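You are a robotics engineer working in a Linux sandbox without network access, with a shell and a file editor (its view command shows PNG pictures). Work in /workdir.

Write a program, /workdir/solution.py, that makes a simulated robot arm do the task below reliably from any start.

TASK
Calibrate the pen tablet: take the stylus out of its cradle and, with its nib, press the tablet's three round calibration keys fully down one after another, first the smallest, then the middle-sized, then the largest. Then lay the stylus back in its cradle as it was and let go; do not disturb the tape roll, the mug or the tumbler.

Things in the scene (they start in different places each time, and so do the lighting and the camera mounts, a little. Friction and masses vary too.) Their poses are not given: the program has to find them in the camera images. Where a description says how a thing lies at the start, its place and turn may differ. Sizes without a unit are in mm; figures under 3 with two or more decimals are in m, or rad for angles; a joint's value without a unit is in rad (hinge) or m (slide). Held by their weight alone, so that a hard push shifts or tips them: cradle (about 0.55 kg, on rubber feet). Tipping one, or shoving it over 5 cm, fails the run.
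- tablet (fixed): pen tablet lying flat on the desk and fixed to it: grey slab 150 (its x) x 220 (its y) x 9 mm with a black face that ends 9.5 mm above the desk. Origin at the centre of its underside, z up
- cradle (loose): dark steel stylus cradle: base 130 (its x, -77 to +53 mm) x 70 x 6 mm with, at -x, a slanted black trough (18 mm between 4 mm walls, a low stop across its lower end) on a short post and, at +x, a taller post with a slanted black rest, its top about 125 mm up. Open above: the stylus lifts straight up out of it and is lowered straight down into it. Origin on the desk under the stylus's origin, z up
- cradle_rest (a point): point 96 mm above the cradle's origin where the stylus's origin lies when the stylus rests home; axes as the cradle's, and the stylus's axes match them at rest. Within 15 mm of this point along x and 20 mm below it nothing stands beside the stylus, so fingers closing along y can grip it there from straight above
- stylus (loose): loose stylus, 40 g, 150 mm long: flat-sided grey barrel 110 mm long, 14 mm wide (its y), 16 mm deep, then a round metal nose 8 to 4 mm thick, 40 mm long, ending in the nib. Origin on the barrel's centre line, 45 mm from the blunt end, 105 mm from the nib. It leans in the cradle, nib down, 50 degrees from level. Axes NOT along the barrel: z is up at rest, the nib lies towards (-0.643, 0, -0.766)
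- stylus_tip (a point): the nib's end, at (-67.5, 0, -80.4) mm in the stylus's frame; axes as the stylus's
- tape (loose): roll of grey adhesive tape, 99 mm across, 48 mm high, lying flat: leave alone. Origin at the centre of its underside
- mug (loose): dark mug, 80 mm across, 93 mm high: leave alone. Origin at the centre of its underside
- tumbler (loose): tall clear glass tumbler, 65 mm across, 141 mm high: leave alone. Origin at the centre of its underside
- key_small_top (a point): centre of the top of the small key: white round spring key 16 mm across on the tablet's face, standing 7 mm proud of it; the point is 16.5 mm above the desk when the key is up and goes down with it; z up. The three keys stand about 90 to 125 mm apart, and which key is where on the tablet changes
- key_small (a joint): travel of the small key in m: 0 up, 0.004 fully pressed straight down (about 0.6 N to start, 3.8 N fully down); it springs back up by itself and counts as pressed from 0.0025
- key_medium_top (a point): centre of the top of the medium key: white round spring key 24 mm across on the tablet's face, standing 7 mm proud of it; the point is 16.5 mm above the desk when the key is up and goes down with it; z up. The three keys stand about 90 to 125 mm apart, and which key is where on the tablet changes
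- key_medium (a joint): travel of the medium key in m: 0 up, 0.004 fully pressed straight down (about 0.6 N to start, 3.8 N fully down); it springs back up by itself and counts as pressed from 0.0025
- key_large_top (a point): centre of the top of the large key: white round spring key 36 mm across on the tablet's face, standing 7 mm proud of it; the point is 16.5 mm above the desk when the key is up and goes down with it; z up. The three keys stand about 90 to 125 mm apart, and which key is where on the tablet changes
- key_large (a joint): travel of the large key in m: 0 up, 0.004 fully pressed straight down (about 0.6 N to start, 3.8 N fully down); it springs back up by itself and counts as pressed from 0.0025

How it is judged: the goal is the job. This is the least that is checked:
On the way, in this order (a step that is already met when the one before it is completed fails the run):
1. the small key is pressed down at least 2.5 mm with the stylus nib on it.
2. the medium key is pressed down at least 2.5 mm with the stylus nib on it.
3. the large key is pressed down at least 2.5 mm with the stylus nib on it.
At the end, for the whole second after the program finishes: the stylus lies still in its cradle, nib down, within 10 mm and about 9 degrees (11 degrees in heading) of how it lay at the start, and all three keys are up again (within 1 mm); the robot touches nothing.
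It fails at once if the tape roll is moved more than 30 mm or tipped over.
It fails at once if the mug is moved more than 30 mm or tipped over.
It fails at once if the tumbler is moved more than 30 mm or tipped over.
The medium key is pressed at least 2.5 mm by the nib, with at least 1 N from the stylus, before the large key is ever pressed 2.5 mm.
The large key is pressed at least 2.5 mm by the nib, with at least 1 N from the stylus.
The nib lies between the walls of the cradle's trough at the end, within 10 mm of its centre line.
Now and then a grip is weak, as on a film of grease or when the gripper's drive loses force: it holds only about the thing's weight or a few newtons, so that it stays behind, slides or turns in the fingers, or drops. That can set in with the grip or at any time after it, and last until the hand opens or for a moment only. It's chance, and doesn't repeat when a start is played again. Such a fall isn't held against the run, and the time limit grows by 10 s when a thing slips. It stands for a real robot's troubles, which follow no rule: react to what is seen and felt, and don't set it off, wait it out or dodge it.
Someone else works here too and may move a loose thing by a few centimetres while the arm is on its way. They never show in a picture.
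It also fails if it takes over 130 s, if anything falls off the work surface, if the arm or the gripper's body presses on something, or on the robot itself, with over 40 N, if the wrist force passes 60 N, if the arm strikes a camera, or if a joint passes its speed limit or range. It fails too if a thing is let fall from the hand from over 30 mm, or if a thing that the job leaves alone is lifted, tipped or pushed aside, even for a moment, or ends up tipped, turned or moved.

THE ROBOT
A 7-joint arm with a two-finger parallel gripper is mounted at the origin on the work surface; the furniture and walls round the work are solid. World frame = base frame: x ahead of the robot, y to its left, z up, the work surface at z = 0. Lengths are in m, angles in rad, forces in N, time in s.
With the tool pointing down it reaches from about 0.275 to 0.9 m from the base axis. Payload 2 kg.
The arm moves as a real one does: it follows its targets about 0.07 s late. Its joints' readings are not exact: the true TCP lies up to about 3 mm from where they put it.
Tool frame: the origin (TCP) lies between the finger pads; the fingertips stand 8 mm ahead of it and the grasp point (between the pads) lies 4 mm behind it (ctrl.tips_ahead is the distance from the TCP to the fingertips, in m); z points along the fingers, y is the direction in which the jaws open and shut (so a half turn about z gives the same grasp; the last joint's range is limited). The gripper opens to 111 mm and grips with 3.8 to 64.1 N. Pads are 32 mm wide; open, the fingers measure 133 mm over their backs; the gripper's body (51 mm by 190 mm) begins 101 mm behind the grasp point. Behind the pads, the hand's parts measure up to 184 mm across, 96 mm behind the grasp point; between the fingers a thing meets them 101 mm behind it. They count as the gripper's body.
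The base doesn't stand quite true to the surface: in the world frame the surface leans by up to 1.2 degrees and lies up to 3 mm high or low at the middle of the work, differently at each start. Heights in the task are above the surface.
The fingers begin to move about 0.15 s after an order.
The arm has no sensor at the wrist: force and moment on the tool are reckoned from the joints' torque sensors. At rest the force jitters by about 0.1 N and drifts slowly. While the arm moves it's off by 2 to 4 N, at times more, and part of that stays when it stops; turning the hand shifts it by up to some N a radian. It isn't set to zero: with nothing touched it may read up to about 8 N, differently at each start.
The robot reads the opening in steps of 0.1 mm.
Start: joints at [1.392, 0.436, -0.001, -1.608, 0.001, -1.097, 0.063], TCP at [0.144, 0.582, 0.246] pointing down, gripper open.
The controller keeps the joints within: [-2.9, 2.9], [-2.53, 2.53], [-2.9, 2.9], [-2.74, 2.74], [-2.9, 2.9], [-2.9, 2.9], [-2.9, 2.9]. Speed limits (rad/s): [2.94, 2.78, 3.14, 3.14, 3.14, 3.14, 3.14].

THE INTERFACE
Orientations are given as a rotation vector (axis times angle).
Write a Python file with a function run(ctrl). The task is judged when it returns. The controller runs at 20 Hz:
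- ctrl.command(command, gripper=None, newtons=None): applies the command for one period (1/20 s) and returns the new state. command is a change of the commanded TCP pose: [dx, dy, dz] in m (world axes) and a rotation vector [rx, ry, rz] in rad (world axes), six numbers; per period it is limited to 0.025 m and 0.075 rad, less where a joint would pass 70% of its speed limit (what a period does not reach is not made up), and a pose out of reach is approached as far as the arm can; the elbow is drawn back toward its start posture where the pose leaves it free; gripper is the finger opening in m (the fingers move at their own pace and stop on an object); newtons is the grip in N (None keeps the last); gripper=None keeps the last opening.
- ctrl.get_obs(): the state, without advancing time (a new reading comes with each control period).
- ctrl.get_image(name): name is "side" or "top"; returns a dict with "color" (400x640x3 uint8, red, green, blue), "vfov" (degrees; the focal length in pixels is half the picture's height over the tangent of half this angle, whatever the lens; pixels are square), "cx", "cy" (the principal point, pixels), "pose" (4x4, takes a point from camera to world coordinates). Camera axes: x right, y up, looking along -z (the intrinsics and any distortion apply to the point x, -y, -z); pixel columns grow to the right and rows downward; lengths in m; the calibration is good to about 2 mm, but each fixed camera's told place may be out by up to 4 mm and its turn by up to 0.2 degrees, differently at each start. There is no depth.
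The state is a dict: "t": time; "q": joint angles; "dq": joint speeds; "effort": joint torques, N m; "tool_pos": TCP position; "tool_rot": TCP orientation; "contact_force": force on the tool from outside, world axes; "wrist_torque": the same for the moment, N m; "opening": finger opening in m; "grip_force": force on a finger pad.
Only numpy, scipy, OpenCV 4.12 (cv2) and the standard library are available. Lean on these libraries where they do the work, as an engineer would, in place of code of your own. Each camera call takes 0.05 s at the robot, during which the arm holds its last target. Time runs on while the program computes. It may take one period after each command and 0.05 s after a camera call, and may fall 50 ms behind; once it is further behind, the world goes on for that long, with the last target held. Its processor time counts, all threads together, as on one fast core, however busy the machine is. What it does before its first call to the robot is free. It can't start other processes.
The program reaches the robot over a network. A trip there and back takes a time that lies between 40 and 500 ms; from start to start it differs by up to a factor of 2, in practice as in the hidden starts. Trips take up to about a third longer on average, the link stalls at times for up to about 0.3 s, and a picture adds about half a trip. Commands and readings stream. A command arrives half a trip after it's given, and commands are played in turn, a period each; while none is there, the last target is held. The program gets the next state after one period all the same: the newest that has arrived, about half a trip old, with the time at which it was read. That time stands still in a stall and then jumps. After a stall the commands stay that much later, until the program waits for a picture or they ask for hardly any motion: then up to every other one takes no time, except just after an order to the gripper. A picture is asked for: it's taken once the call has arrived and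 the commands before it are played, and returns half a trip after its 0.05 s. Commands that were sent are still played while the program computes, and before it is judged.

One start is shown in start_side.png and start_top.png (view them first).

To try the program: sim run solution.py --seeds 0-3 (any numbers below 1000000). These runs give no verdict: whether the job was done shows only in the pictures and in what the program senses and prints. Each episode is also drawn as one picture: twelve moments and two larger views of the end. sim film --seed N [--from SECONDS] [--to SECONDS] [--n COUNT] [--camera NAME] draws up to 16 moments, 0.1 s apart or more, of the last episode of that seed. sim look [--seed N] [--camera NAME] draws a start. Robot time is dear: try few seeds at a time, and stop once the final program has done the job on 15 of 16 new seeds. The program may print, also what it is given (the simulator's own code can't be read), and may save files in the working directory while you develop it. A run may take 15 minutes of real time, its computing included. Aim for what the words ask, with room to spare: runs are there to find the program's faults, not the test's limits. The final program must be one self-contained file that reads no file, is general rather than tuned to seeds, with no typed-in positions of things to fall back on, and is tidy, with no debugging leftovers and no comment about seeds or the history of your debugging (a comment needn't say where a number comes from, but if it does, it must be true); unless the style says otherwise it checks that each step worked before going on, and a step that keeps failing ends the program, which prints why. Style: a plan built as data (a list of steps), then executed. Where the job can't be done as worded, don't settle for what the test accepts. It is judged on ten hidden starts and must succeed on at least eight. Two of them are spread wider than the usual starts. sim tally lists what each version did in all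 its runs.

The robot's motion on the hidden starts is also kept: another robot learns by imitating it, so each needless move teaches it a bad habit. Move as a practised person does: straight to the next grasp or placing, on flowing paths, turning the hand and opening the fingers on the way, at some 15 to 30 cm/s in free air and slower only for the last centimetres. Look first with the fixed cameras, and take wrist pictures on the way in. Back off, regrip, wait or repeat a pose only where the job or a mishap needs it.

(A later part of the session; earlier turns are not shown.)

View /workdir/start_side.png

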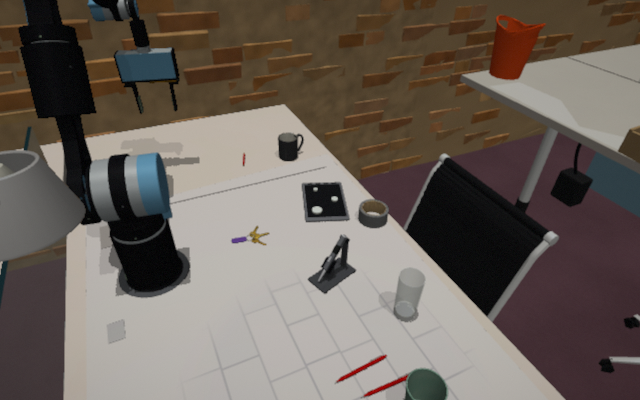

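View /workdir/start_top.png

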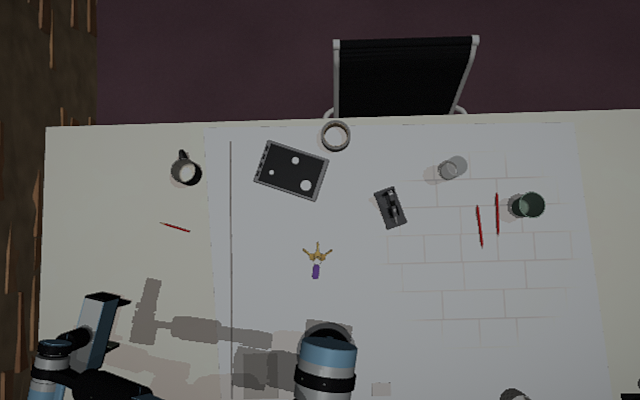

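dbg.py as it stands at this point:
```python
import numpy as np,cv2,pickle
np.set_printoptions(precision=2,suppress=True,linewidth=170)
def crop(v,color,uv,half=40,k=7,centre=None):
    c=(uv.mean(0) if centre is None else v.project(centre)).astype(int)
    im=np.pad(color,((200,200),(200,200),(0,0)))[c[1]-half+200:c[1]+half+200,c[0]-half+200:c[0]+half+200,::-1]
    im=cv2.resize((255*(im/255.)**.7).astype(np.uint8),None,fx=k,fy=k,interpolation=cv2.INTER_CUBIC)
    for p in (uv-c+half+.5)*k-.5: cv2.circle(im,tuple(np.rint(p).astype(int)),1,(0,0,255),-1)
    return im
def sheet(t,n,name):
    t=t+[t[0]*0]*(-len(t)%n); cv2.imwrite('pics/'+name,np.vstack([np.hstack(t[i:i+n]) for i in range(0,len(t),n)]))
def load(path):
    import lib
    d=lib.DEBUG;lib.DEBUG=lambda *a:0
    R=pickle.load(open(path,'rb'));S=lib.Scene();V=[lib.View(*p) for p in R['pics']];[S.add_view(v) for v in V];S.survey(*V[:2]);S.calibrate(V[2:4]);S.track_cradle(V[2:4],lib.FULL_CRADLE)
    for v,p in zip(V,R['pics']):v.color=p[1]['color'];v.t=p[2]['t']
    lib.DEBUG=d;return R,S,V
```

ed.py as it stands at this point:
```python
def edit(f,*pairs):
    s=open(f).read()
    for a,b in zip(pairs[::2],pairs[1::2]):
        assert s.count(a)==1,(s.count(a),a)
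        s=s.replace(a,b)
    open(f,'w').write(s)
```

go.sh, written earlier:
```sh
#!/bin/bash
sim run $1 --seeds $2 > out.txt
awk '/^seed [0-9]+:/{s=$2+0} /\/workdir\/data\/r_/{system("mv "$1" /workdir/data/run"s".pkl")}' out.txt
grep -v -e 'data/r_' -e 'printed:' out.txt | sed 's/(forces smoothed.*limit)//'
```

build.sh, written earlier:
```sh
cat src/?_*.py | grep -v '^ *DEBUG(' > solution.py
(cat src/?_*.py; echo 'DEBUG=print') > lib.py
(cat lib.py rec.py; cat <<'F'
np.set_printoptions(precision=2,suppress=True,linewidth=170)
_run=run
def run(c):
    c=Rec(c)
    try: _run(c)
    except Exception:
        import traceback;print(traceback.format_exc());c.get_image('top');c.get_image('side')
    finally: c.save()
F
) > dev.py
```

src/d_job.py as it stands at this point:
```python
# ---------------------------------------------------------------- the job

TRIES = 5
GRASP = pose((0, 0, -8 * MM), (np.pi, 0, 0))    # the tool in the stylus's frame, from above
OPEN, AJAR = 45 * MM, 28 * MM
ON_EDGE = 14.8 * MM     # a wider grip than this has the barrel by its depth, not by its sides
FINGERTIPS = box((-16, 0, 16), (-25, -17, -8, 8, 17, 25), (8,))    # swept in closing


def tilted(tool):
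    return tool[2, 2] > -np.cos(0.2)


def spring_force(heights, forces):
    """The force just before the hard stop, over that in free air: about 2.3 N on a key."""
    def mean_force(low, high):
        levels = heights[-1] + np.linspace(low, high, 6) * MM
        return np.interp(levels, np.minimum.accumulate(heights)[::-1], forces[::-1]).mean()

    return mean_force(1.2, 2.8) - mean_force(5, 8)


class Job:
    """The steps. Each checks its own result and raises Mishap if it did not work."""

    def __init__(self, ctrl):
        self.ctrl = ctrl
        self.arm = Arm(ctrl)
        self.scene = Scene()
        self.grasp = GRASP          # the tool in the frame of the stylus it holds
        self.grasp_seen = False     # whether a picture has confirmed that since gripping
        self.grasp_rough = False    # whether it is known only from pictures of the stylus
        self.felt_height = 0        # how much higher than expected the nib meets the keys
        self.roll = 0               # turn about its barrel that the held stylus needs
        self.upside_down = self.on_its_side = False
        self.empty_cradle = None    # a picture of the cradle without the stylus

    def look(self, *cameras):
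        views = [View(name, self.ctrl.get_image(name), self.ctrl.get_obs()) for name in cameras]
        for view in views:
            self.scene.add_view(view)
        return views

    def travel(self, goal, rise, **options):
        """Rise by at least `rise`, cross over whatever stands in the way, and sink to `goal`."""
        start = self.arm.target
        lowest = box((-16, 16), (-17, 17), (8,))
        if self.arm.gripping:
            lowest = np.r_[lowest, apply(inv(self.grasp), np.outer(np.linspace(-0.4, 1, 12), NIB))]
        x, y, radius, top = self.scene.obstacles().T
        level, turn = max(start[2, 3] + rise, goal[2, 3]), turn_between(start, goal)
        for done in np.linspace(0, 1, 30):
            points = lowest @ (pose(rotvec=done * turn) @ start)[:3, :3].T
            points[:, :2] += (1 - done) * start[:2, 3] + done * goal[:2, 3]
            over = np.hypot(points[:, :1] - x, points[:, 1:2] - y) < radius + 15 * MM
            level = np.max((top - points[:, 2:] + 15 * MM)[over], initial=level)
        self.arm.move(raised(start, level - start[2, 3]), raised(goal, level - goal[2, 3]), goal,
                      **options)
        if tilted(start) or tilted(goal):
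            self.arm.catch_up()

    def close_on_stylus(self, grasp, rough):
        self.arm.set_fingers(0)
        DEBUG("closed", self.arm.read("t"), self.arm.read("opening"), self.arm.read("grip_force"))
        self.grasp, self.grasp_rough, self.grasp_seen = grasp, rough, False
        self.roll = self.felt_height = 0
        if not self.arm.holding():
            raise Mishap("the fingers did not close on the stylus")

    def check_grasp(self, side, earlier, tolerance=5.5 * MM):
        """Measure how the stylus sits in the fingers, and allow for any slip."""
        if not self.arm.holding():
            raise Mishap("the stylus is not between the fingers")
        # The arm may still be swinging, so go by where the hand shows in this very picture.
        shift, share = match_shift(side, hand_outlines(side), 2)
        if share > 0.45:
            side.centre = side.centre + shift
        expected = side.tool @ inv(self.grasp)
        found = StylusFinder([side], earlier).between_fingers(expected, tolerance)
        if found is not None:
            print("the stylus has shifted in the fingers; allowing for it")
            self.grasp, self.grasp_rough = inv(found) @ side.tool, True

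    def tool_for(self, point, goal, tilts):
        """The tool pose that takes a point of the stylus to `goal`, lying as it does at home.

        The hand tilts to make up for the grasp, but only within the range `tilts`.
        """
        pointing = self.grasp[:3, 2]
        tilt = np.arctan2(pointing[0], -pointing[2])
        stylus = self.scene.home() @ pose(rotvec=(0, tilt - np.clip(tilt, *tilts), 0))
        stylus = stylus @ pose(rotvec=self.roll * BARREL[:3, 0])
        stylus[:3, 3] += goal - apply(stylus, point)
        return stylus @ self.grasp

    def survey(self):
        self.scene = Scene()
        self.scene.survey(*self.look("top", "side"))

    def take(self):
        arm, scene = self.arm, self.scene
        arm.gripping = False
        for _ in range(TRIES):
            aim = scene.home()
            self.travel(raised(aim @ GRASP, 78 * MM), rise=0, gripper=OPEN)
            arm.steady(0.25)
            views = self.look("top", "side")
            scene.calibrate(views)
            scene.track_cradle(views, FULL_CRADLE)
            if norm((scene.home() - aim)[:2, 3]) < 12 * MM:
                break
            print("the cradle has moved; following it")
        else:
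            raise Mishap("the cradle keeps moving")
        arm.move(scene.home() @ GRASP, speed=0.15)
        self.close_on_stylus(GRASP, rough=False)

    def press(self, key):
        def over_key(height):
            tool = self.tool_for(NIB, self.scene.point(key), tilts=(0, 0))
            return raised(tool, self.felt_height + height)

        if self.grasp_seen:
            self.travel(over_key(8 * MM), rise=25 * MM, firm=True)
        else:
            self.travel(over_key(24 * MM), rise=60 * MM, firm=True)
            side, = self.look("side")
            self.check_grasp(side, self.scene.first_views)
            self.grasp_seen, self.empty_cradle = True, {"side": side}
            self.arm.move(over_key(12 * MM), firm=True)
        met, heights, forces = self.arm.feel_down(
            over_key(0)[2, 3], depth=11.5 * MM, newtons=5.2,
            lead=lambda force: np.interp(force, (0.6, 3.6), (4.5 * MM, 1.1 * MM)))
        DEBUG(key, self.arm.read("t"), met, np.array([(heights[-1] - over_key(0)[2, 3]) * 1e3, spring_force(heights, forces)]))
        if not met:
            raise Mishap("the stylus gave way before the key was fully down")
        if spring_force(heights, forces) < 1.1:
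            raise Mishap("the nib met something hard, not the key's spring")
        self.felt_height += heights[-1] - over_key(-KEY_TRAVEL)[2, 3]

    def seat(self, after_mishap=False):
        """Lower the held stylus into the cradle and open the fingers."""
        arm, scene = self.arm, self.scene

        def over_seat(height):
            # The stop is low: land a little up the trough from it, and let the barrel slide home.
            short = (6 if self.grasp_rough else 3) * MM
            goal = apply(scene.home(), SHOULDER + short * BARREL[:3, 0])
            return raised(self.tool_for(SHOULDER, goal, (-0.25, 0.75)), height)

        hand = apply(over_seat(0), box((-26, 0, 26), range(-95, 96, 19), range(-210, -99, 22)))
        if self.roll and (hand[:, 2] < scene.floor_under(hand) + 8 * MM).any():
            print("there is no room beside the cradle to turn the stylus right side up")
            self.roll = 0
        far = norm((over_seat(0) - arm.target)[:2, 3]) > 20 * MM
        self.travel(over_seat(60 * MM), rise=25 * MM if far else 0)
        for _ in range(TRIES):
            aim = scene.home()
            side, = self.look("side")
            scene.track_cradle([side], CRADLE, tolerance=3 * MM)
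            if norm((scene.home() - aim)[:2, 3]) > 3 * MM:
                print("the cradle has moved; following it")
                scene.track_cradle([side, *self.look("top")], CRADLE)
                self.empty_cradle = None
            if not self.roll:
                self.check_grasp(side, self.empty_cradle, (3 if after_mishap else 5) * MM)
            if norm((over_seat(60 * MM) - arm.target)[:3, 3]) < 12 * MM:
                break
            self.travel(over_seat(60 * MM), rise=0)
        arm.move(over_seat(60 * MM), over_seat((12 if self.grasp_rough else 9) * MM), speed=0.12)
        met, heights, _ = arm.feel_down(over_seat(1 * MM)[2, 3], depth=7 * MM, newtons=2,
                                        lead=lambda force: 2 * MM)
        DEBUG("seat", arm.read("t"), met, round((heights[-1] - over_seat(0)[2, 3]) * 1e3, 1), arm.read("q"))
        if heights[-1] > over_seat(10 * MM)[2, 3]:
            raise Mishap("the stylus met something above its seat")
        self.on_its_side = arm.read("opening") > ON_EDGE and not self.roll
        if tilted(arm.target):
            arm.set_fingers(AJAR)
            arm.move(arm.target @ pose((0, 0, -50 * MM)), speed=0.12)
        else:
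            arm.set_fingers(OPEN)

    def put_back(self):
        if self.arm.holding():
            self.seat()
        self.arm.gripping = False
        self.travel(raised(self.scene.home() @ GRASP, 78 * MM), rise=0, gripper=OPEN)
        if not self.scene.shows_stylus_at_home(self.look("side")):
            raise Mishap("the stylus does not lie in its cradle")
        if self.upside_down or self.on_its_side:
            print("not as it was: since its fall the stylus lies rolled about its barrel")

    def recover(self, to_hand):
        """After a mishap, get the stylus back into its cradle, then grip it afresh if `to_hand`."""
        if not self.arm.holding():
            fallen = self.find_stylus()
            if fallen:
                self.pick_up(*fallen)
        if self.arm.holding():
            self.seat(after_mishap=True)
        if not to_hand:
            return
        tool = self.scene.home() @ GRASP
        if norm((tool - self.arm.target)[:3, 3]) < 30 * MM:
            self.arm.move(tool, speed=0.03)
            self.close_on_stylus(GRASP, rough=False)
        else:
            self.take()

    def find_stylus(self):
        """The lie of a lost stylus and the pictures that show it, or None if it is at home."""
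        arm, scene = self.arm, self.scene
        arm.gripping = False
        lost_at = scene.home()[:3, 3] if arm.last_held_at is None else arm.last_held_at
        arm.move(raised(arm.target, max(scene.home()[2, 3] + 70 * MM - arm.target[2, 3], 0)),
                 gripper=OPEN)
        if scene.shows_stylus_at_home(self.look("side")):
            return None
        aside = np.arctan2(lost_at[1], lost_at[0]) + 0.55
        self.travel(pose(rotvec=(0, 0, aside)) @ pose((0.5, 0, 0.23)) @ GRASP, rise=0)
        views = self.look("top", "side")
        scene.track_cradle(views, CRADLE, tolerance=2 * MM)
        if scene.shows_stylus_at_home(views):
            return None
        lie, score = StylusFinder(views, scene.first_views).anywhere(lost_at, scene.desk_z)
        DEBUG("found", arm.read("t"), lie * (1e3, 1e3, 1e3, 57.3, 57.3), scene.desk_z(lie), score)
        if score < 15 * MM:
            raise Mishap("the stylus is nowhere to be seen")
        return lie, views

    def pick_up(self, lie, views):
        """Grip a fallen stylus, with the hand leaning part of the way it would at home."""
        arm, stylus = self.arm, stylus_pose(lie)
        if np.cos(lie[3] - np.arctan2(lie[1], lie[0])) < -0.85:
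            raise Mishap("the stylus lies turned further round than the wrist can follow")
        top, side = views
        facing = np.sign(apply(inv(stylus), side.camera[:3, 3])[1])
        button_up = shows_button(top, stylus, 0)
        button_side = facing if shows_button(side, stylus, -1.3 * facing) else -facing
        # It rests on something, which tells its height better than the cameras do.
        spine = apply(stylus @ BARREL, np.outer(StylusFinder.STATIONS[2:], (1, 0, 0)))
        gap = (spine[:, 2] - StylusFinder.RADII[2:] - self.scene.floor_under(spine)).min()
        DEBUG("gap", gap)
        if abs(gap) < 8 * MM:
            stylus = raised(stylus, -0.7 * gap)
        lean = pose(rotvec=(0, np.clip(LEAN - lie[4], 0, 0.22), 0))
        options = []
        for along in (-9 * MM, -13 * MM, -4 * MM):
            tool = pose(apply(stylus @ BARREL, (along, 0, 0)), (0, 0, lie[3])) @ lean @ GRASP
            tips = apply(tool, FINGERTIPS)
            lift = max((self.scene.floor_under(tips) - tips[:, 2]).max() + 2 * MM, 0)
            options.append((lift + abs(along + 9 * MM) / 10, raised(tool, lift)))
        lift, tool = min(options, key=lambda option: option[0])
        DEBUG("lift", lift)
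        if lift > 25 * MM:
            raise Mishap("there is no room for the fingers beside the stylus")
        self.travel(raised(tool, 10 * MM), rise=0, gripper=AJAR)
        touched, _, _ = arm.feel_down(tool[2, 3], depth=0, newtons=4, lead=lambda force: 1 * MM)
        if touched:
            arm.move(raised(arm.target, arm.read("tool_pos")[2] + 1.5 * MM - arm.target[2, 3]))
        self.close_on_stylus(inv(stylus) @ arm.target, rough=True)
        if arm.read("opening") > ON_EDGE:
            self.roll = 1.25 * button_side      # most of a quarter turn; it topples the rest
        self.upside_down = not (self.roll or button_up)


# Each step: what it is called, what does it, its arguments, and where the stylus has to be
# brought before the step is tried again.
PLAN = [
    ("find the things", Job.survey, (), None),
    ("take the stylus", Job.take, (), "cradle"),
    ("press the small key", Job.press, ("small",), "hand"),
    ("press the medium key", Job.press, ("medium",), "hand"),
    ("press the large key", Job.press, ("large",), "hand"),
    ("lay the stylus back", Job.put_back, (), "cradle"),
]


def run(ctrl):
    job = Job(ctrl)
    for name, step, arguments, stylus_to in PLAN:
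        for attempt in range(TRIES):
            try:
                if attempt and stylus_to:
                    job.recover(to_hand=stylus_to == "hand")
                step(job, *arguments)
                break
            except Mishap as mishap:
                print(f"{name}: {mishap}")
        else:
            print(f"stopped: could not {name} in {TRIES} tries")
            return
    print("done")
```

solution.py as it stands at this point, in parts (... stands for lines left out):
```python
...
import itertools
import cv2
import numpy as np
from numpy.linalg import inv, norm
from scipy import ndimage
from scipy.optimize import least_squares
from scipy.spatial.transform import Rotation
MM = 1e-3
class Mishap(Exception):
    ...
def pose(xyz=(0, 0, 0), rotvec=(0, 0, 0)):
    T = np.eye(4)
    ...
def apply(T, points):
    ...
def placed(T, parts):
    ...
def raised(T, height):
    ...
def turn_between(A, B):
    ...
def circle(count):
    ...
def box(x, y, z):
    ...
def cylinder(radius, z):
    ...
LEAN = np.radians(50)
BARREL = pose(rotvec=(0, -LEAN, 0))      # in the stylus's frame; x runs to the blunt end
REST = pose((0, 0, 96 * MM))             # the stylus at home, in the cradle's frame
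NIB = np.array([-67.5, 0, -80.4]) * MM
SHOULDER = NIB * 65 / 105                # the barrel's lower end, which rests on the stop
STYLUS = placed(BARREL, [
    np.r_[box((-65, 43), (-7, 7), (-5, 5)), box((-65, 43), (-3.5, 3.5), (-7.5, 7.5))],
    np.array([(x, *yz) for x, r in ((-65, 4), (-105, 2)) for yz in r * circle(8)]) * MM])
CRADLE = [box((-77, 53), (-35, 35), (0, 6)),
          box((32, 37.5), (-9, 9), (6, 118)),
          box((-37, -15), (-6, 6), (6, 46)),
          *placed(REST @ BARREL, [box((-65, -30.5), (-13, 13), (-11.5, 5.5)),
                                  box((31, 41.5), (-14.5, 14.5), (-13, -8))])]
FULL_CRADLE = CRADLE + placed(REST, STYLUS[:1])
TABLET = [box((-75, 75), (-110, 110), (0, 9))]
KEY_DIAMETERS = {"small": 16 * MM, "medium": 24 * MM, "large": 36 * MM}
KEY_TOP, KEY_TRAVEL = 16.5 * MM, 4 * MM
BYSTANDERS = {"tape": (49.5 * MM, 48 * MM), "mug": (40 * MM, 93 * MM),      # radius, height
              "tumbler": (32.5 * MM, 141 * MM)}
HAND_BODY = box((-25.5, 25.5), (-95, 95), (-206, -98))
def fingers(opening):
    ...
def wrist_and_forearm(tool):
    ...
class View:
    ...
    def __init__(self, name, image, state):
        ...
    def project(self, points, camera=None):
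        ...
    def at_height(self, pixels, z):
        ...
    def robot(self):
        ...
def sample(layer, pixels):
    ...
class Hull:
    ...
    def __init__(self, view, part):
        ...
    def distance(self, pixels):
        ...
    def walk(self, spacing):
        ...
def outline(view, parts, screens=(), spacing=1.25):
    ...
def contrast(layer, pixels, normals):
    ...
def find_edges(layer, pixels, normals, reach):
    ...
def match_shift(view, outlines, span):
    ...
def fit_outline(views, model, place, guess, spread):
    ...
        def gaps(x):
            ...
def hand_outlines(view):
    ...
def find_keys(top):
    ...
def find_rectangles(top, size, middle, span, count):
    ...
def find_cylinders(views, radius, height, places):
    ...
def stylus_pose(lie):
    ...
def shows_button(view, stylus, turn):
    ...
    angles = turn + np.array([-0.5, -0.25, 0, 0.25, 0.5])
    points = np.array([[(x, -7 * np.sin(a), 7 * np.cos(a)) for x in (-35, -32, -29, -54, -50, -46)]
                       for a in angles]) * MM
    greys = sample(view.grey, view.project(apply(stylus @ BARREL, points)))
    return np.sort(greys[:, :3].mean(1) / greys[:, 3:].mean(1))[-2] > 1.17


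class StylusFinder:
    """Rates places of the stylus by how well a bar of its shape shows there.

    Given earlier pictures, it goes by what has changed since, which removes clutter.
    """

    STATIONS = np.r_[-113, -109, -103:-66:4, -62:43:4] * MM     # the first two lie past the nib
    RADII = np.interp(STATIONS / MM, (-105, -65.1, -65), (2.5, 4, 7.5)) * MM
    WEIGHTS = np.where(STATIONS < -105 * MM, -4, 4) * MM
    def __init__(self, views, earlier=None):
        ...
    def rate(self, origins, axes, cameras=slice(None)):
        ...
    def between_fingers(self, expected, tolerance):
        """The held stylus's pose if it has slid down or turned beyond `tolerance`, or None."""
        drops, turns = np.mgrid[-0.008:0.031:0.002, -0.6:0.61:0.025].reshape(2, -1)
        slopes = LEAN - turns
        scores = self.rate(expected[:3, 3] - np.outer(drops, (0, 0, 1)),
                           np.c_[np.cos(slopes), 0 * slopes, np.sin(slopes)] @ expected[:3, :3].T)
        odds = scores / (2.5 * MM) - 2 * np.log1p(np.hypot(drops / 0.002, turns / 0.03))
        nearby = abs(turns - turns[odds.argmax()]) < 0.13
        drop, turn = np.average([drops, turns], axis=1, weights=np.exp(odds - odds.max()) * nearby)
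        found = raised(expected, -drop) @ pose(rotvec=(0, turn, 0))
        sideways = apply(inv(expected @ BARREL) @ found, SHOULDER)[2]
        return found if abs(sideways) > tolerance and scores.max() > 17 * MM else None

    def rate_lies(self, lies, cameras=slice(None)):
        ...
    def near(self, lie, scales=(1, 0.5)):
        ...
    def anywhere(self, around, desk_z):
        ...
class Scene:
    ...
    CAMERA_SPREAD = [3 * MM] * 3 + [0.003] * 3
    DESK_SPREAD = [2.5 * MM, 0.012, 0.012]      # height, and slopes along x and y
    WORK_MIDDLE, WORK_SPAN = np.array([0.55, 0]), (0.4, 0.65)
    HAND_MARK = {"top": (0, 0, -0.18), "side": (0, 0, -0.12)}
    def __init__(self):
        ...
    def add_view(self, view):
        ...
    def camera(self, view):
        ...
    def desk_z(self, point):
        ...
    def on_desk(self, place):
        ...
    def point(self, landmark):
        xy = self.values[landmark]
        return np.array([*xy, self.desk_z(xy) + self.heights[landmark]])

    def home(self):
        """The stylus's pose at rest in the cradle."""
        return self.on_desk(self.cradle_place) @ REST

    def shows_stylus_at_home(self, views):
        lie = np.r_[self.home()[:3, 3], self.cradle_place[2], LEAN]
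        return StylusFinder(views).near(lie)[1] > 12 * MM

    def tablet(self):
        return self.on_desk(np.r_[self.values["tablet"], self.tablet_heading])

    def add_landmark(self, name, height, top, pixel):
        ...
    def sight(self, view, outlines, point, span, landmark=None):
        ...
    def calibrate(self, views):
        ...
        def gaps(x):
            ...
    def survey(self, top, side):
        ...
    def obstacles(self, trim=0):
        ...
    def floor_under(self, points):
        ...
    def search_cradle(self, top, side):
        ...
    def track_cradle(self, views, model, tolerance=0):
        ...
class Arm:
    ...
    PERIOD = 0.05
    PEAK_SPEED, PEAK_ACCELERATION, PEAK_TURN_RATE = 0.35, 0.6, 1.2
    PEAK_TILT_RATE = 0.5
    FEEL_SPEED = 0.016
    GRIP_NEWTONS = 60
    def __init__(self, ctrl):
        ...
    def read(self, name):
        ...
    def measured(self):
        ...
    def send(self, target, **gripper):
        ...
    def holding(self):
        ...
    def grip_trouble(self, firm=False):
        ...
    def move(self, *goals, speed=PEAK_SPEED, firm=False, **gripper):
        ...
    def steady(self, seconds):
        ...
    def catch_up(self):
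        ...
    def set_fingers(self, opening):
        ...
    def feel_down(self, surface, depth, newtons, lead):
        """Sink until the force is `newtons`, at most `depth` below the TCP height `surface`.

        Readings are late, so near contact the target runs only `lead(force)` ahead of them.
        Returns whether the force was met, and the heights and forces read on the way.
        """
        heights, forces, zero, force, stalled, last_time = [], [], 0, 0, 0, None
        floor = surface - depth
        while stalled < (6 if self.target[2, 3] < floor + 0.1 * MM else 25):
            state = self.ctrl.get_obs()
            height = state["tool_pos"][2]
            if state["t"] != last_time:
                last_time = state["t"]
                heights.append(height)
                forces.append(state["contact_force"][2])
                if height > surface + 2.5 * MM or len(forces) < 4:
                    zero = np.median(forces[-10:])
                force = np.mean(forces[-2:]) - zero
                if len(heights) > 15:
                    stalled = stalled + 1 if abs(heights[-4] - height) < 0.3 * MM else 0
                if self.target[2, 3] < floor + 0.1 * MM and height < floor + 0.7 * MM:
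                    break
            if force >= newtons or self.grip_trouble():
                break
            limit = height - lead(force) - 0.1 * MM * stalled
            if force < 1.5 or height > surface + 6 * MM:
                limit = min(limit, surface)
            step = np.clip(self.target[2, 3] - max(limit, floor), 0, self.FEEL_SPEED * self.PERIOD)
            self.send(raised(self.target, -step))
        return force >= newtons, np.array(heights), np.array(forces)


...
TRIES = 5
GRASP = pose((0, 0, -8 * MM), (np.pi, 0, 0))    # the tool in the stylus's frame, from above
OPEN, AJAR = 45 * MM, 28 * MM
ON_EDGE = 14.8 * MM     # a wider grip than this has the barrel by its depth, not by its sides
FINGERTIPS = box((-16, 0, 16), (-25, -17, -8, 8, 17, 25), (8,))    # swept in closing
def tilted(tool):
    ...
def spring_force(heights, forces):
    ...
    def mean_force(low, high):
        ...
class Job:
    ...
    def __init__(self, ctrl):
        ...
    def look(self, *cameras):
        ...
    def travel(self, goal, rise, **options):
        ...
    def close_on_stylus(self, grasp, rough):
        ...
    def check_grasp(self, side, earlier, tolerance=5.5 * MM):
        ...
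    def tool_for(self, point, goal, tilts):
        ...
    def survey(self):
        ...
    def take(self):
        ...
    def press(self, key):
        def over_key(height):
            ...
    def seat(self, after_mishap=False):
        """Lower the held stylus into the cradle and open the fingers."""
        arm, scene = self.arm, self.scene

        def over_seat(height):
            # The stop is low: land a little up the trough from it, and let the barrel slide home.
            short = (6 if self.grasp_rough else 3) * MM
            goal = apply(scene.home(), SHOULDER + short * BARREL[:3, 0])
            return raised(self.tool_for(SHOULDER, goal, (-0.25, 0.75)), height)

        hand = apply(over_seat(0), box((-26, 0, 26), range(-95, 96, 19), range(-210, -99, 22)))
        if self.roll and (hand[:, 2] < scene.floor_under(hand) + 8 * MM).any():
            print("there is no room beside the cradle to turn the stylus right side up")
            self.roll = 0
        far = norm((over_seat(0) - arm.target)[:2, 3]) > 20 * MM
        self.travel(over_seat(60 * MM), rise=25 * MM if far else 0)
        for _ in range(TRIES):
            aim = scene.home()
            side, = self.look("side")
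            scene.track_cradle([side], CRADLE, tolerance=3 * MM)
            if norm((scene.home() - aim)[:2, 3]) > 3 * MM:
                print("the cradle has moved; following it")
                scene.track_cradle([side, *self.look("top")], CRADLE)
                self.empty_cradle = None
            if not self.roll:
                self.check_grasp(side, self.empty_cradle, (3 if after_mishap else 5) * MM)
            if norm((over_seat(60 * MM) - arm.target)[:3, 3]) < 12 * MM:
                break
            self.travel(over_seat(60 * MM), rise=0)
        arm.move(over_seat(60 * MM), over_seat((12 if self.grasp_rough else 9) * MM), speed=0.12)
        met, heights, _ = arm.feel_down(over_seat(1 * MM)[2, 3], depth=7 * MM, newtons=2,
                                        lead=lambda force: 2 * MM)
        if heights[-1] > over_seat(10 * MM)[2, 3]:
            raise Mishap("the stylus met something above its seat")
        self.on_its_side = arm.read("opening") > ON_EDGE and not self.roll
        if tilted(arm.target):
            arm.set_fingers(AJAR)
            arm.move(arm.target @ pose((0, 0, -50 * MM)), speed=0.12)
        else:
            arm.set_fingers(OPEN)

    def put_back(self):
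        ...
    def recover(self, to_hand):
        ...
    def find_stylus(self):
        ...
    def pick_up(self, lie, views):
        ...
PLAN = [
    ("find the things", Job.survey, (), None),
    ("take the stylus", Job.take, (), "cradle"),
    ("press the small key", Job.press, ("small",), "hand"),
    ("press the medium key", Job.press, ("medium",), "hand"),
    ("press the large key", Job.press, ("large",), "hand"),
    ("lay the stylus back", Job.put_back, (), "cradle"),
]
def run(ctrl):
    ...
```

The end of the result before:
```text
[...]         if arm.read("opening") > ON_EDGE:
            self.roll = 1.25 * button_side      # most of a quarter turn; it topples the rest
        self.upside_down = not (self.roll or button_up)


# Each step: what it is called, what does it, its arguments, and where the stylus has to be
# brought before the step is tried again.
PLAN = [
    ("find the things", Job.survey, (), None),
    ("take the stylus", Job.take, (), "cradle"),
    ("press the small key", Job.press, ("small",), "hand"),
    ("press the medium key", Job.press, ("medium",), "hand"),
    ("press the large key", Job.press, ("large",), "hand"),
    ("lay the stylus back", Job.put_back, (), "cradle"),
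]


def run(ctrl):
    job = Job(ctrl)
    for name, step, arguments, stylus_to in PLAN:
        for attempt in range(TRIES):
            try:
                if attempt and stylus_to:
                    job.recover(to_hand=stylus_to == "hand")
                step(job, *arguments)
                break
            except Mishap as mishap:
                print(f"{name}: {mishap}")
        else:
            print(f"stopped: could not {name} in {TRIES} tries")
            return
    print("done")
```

```bash
cd /workdir; cat > t17.py <<'E'
from lib import *
from dbg import *
import lib,glob
x=np.arange(-30,33,1.)
def band(v,T):
    P=np.array([[(a,-y,z) for y,z in((0,7),(4,5),(7,0))] for a in x])*MM
    g=np.log(sample(v.grey,v.project(apply(T@BARREL,P))).mean(1)+5)
    k=np.r_[[1]*6,[-1]*6,[0]*9,[-1]*6,[1]*6]/12;c=np.correlate(g,k,'valid');return int(x[16+c.argmax()]),round(float(c.max()),2)
for f in sorted(glob.glob('data/b/run1[0-5].pkl')+glob.glob('data/[cd]/*')):
    R,S,V=load(f);print(f[-6:-4],[band(v,S.home()) for v in (V[1],V[3],V[-1])])
E
python3 t17.py
```

```text
10 [(2, 0.16), (2, 0.15), (2, 0.14)]
11 [(2, 0.14), (2, 0.15), (2, 0.13)]
12 [(0, 0.7), (0, 0.67), (0, 0.73)]
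13 [(2, 0.61), (2, 0.6), (1, 0.61)]
14 [(0, 0.8), (0, 0.82), (0, 0.84)]
15 [(1, 0.69), (1, 0.62), (1, 0.73)]
16 [(2, 0.7), (2, 0.67), (3, 0.89)]
17 [(2, 0.66), (2, 0.58), (4, 0.59)]
18 [(1, 0.73), (1, 0.64), (2, 0.67)]
19 [(0, 0.7), (1, 0.71), (3, 0.68)]
20 [(0, 0.64), (0, 0.64), (0, 0.6)]
21 [(2, 0.49), (2, 0.5), (3, 0.41)]
22 [(2, 0.18), (2, 0.12), (2, 0.15)]
23 [(2, 0.56), (2, 0.53), (3, 0.52)]
24 [(0, 0.88), (0, 0.86), (2, 0.87)]
25 [(3, 0.23), (2, 0.22), (3, 0.23)]
26 [(1, 0.6), (2, 0.53), (1, 0.45)]
27 [(1, 0.77), (0, 0.77), (1, 0.87)]
```

```bash
cd /workdir; python3 - <<'E'
from ed import edit
edit('src/a_vision.py',
"        scores = self.rate(expected[:3, 3] - np.outer(drops, (0, 0, 1)),","        # A stylus that has not slipped rates best about 2 mm too low.\n        scores = self.rate(expected[:3, 3] - np.outer(drops + 2 * MM, (0, 0, 1)),",
"class StylusFinder:",'''def band_offset(view, stylus):
    """How far along the barrel the black band shows from its place round the origin."""
    along = np.arange(-36, 39)
    facing = np.sign(apply(inv(stylus), view.camera[:3, 3])[1])
    points = np.array([[(x, facing * y, z) for y, z in ((0, 7), (4, 5), (7, 0))] for x in along])
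    greys = sample(view.grey, view.project(apply(stylus @ BARREL, points * MM))).mean(1)
    match = np.correlate(np.log(greys + 5), np.repeat([1, -1, 0, -1, 1], [6, 6, 9, 6, 6]))
    return (match.argmax() - len(match) // 2) * MM


class StylusFinder:''')
edit('src/b_scene.py',"        return StylusFinder(views).near(lie)[1] > 12 * MM","        _, score = StylusFinder(views).near(lie)\n        return score > 12 * MM and abs(band_offset(views[-1], self.home())) < 7 * MM",
"    def shows_stylus_at_home(self, views):\n",'    def shows_stylus_at_home(self, views):\n        """Whether the stylus lies in the cradle, down at the stop. The side view comes last."""\n')
edit('src/c_arm.py','''            if force >= newtons or self.grip_trouble():''','''            # Well above the surface the arm is still braking, and its force readings are rough.
            if force >= newtons + 3 * (height > surface + 8 * MM) or self.grip_trouble():''')
edit('src/d_job.py',"        met, heights, _ = arm.feel_down(over_seat(1 * MM)[2, 3], depth=7 * MM, newtons=2,\n  ","        _, heights, _ = arm.feel_down(over_seat(1 * MM)[2, 3], depth=7 * MM, newtons=2,\n",'DEBUG("seat", arm.read("t"), met,','DEBUG("seat", arm.read("t"),')
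E
sh build.sh; python3 - <<'E'
from lib import *
from dbg import *
import lib,glob
lib.DEBUG=lambda *a:0
for f in sorted(glob.glob('data/a/*')+glob.glob('data/b/run1[0-5].pkl')+glob.glob('data/[cd]/*')):
    R,S,V=load(f);print(f[-6:-4],int(band_offset(V[-1],S.home())*1e3),S.shows_stylus_at_home(V[-1:]),end='; ')
E
echo; ./go.sh solution.py 100-107
```

```text
n1 1 True; n2 1 True; n3 -1 True; n4 0 True; n5 0 True; n6 1 True; n7 -1 True; n8 1 True; n9 -8 False; 10 1 True; 11 1 True; 12 -1 True; 13 0 True; 14 -1 True; 15 0 True; 16 2 True; 17 3 True; 18 1 True; 19 2 True; 20 -1 True; 21 2 True; 22 1 True; 23 2 True; 24 1 True; 25 2 True; 26 0 True; 27 0 True; 
seed 100: ran (42.96 s, 0.31 s of it while the program computed)
  peaks : {'wrist_N': 13.35, 'joint_speed': 0.21}
    press the small key: the grip has lost its force
    press the small key: the grip has lost its force
    done
seed 101: ran (35.18 s, 0.3 s of it while the program computed)
  peaks : {'wrist_N': 11.01, 'joint_speed': 0.28}
    done
seed 102: ran (26.46 s, 0.32 s of it while the program computed)
  peaks : {'wrist_N': 8.92, 'joint_speed': 0.2}
    done
seed 103: ran (29.53 s, 0.3 s of it while the program computed)
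  peaks : {'wrist_N': 9.21, 'joint_speed': 0.23}
    done
seed 104: ran (42.23 s, 0.32 s of it while the program computed)
  peaks : {'wrist_N': 11.99, 'joint_speed': 0.23}
    press the small key: the grip has lost its force
    press the small key: the grip has lost its force
    done
seed 105: ran (25.57 s, 0.27 s of it while the program computed)
  peaks : {'wrist_N': 11.05, 'joint_speed': 0.22}
    done
seed 106: ran (31.52 s, 0.3 s of it while the program computed)
  peaks : {'wrist_N': 10.43, 'joint_speed': 0.24}
    done
seed 107: ran (26.64 s, 0.31 s of it while the program computed)
  peaks : {'wrist_N': 10.06, 'joint_speed': 0.21}
    done
seed 100 drawn, picture: /workdir/pics/film_52_100.png
seed 101 drawn, picture: /workdir/pics/film_52_101.png
seed 102 drawn, picture: /workdir/pics/film_52_102.png
seed 103 drawn, picture: /workdir/pics/film_52_103.png
seed 104 drawn, picture: /workdir/pics/film_52_104.png
seed 105 drawn, picture: /workdir/pics/film_52_105.png
seed 106 drawn, picture: /workdir/pics/film_52_106.png
seed 107 drawn, picture: /workdir/pics/film_52_107.png
8 run
```

```bash
cd /workdir; ./go.sh solution.py 108-115; sim tally; python3 - <<'E'
import cv2,glob,numpy as np
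t=[cv2.imread(glob.glob(f'pics/film_*_{s}.png')[-1])[790:1030,780:1080] for s in range(100,116)]
t=[cv2.resize(a,None,fx=1.4,fy=1.4,interpolation=cv2.INTER_CUBIC) for a in t]
cv2.imwrite('pics/o.png',np.vstack([np.hstack(t[i:i+4]) for i in range(0,16,4)]))
E
```

View /workdir/pics/o.png

```text
seed 108: ran (28.05 s, 0.32 s of it while the program computed)
  peaks : {'wrist_N': 8.71, 'joint_speed': 0.24}
    done
seed 109: ran (46.1 s, 0.3 s of it while the program computed)
  peaks : {'wrist_N': 7.56, 'joint_speed': 0.25}
    press the medium key: the grip has lost its force
    the stylus has shifted in the fingers; allowing for it
    press the medium key: the grip has lost its force
    done
seed 110: ran (29.64 s, 0.3 s of it while the program computed)
  peaks : {'wrist_N': 9.99, 'joint_speed': 0.26}
    done
seed 111: ran (28.79 s, 0.28 s of it while the program computed)
  peaks : {'wrist_N': 10.78, 'joint_speed': 0.2}
    done
seed 112: ran (28.37 s, 0.28 s of it while the program computed)
  peaks : {'wrist_N': 8.15, 'joint_speed': 0.23}
    done
seed 113: ran (28.52 s, 0.3 s of it while the program computed)
  peaks : {'wrist_N': 10.01, 'joint_speed': 0.24}
    done
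seed 114: ran (32.72 s, 0.31 s of it while the program computed)
  peaks : {'wrist_N': 8.7, 'joint_speed': 0.26}
    done
seed 115: ran (34.74 s, 0.31 s of it while the program computed)
  peaks : {'wrist_N': 9.49, 'joint_speed': 0.27}
    press the small key: the grip has lost its force
    done
seed 108 drawn, picture: /workdir/pics/film_60_108.png
seed 109 drawn, picture: /workdir/pics/film_60_109.png
seed 110 drawn, picture: /workdir/pics/film_60_110.png
seed 111 drawn, picture: /workdir/pics/film_60_111.png
seed 112 drawn, picture: /workdir/pics/film_60_112.png
seed 113 drawn, picture: /workdir/pics/film_60_113.png
seed 114 drawn, picture: /workdir/pics/film_60_114.png
seed 115 drawn, picture: /workdir/pics/film_60_115.png
8 run
version 1, grab.py: 2 runs, on seeds 0-1; peak wrist force 0 N, highest fall 0 mm, largest shift of a thing to be left alone 0 mm
version 2, grab.py: 10 runs, on seeds 2-11; peak wrist force 0 N, highest fall 0 mm, largest shift of a thing to be left alone 0 mm
version 3, ex1.py: 1 runs, on seeds 0; peak wrist force 1 N, highest fall 0 mm, largest shift of a thing to be left alone 0 mm
version 4, ex2.py: 1 runs, on seeds 1; peak wrist force 14 N, highest fall 0 mm, largest shift of a thing to be left alone 0 mm
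version 5, dev.py: 8 runs, on seeds 2-9; peak wrist force 21 N, highest fall 14 mm, largest shift of a thing to be left alone 0 mm
version 6, dev.py: 6 runs, on seeds 10-15; peak wrist force 14 N, highest fall 2 mm, largest shift of a thing to be left alone 0 mm
version 7, devdrop.py: 4 runs, on seeds 16-19; peak wrist force 62 N, highest fall 67 mm, largest shift of a thing to be left alone 0 mm
version 8, devdrop.py: 4 runs, on seeds 16-19; peak wrist force 23 N, highest fall 64 mm, largest shift of a thing to be left alone 0 mm
version 9, dev.py: 8 runs, on seeds 20-27; peak wrist force 16 N, highest fall 0 mm, largest shift of a thing to be left alone 0 mm
version 10, solution.py as it stands: 16 runs, on seeds 100-115; peak wrist force 13 N, highest fall 1 mm, largest shift of a thing to be left alone 0 mm
```

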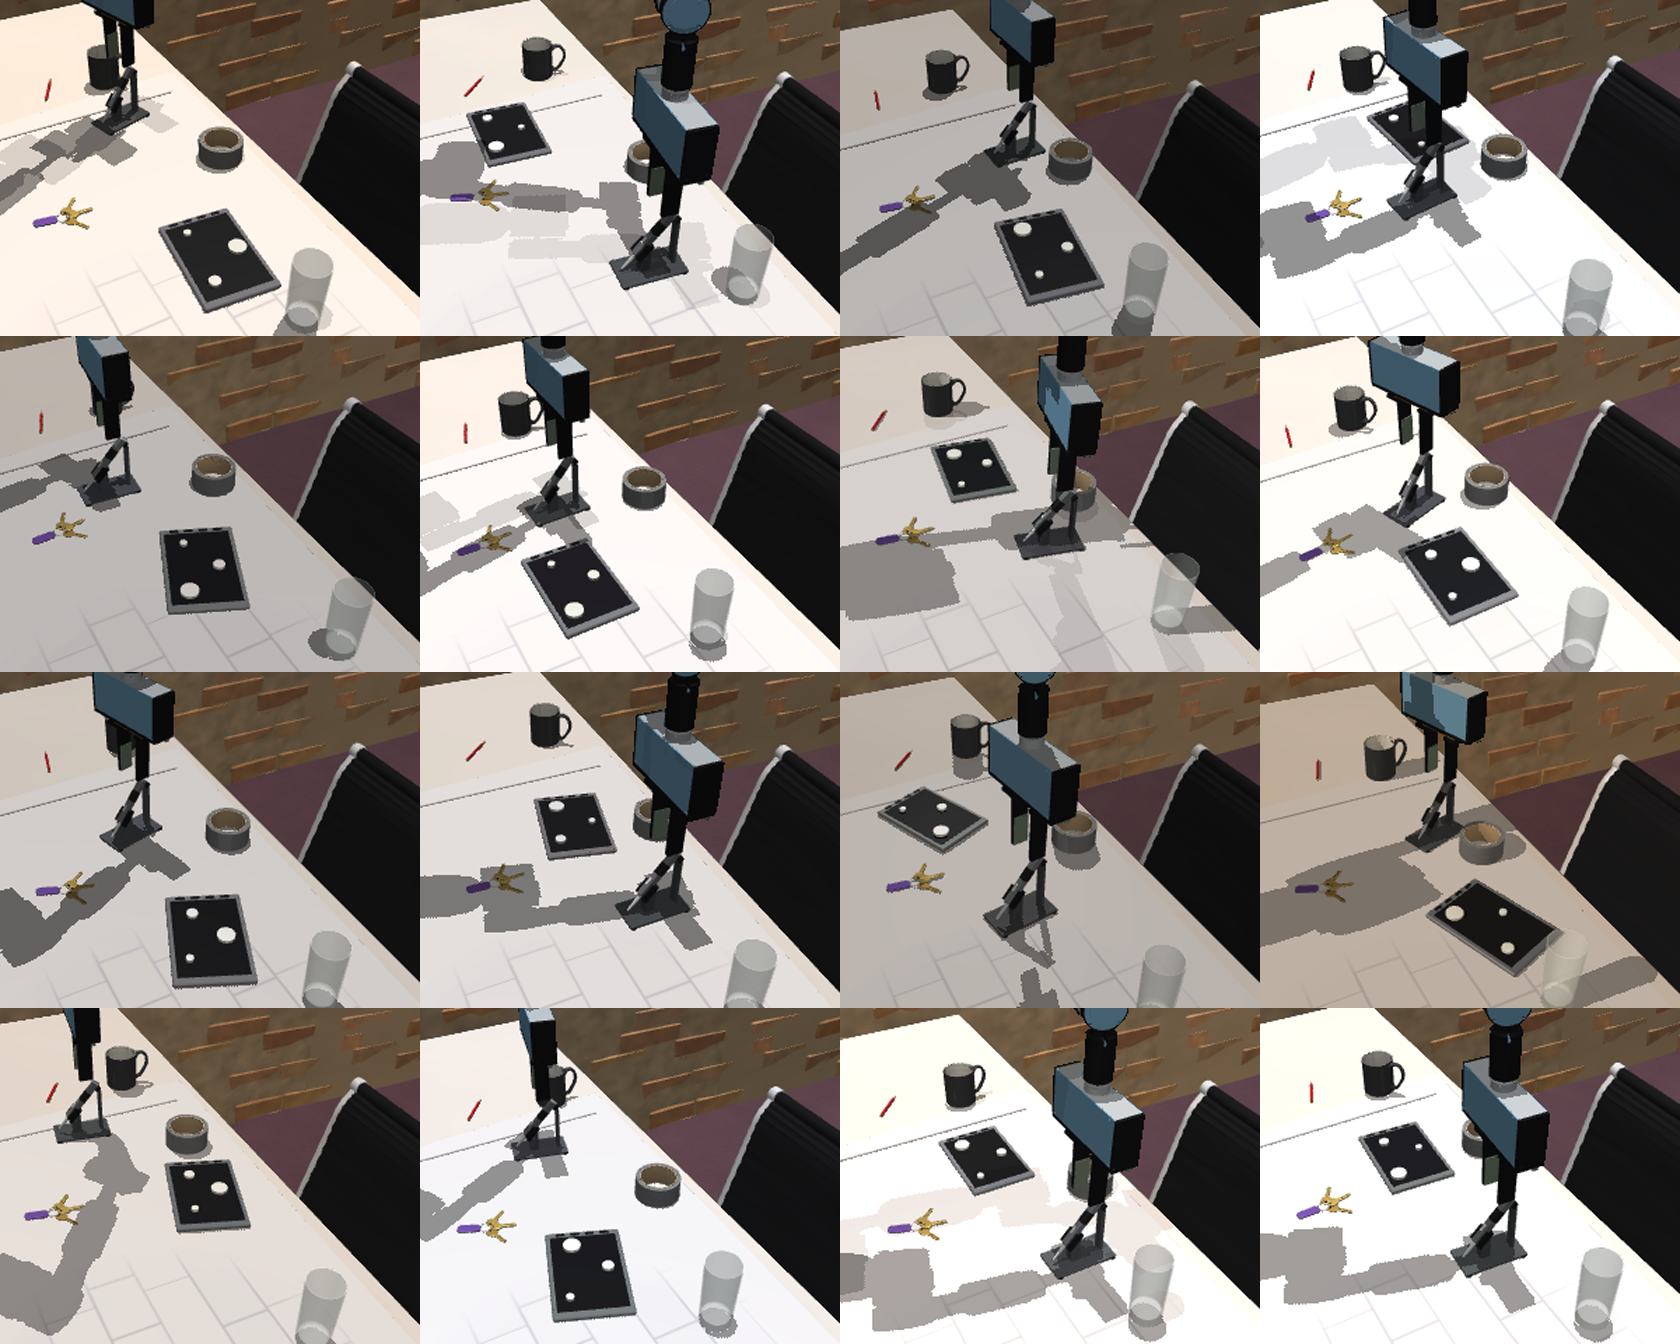

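```bash
cd /workdir; grep -nE 'DEBUG|open\(|pickle|^import|^from' solution.py; python3 -c "import solution"; wc -l solution.py; sim tally | tail -1
```

```text
7:import itertools
9:import cv2
10:import numpy as np
11:from numpy.linalg import inv, norm
12:from scipy import ndimage
13:from scipy.optimize import least_squares
14:from scipy.spatial.transform import Rotation
1075 solution.py
version 10, solution.py as it stands: 16 runs, on seeds 100-115; peak wrist force 13 N, highest fall 1 mm, largest shift of a thing to be left alone 0 mm
```

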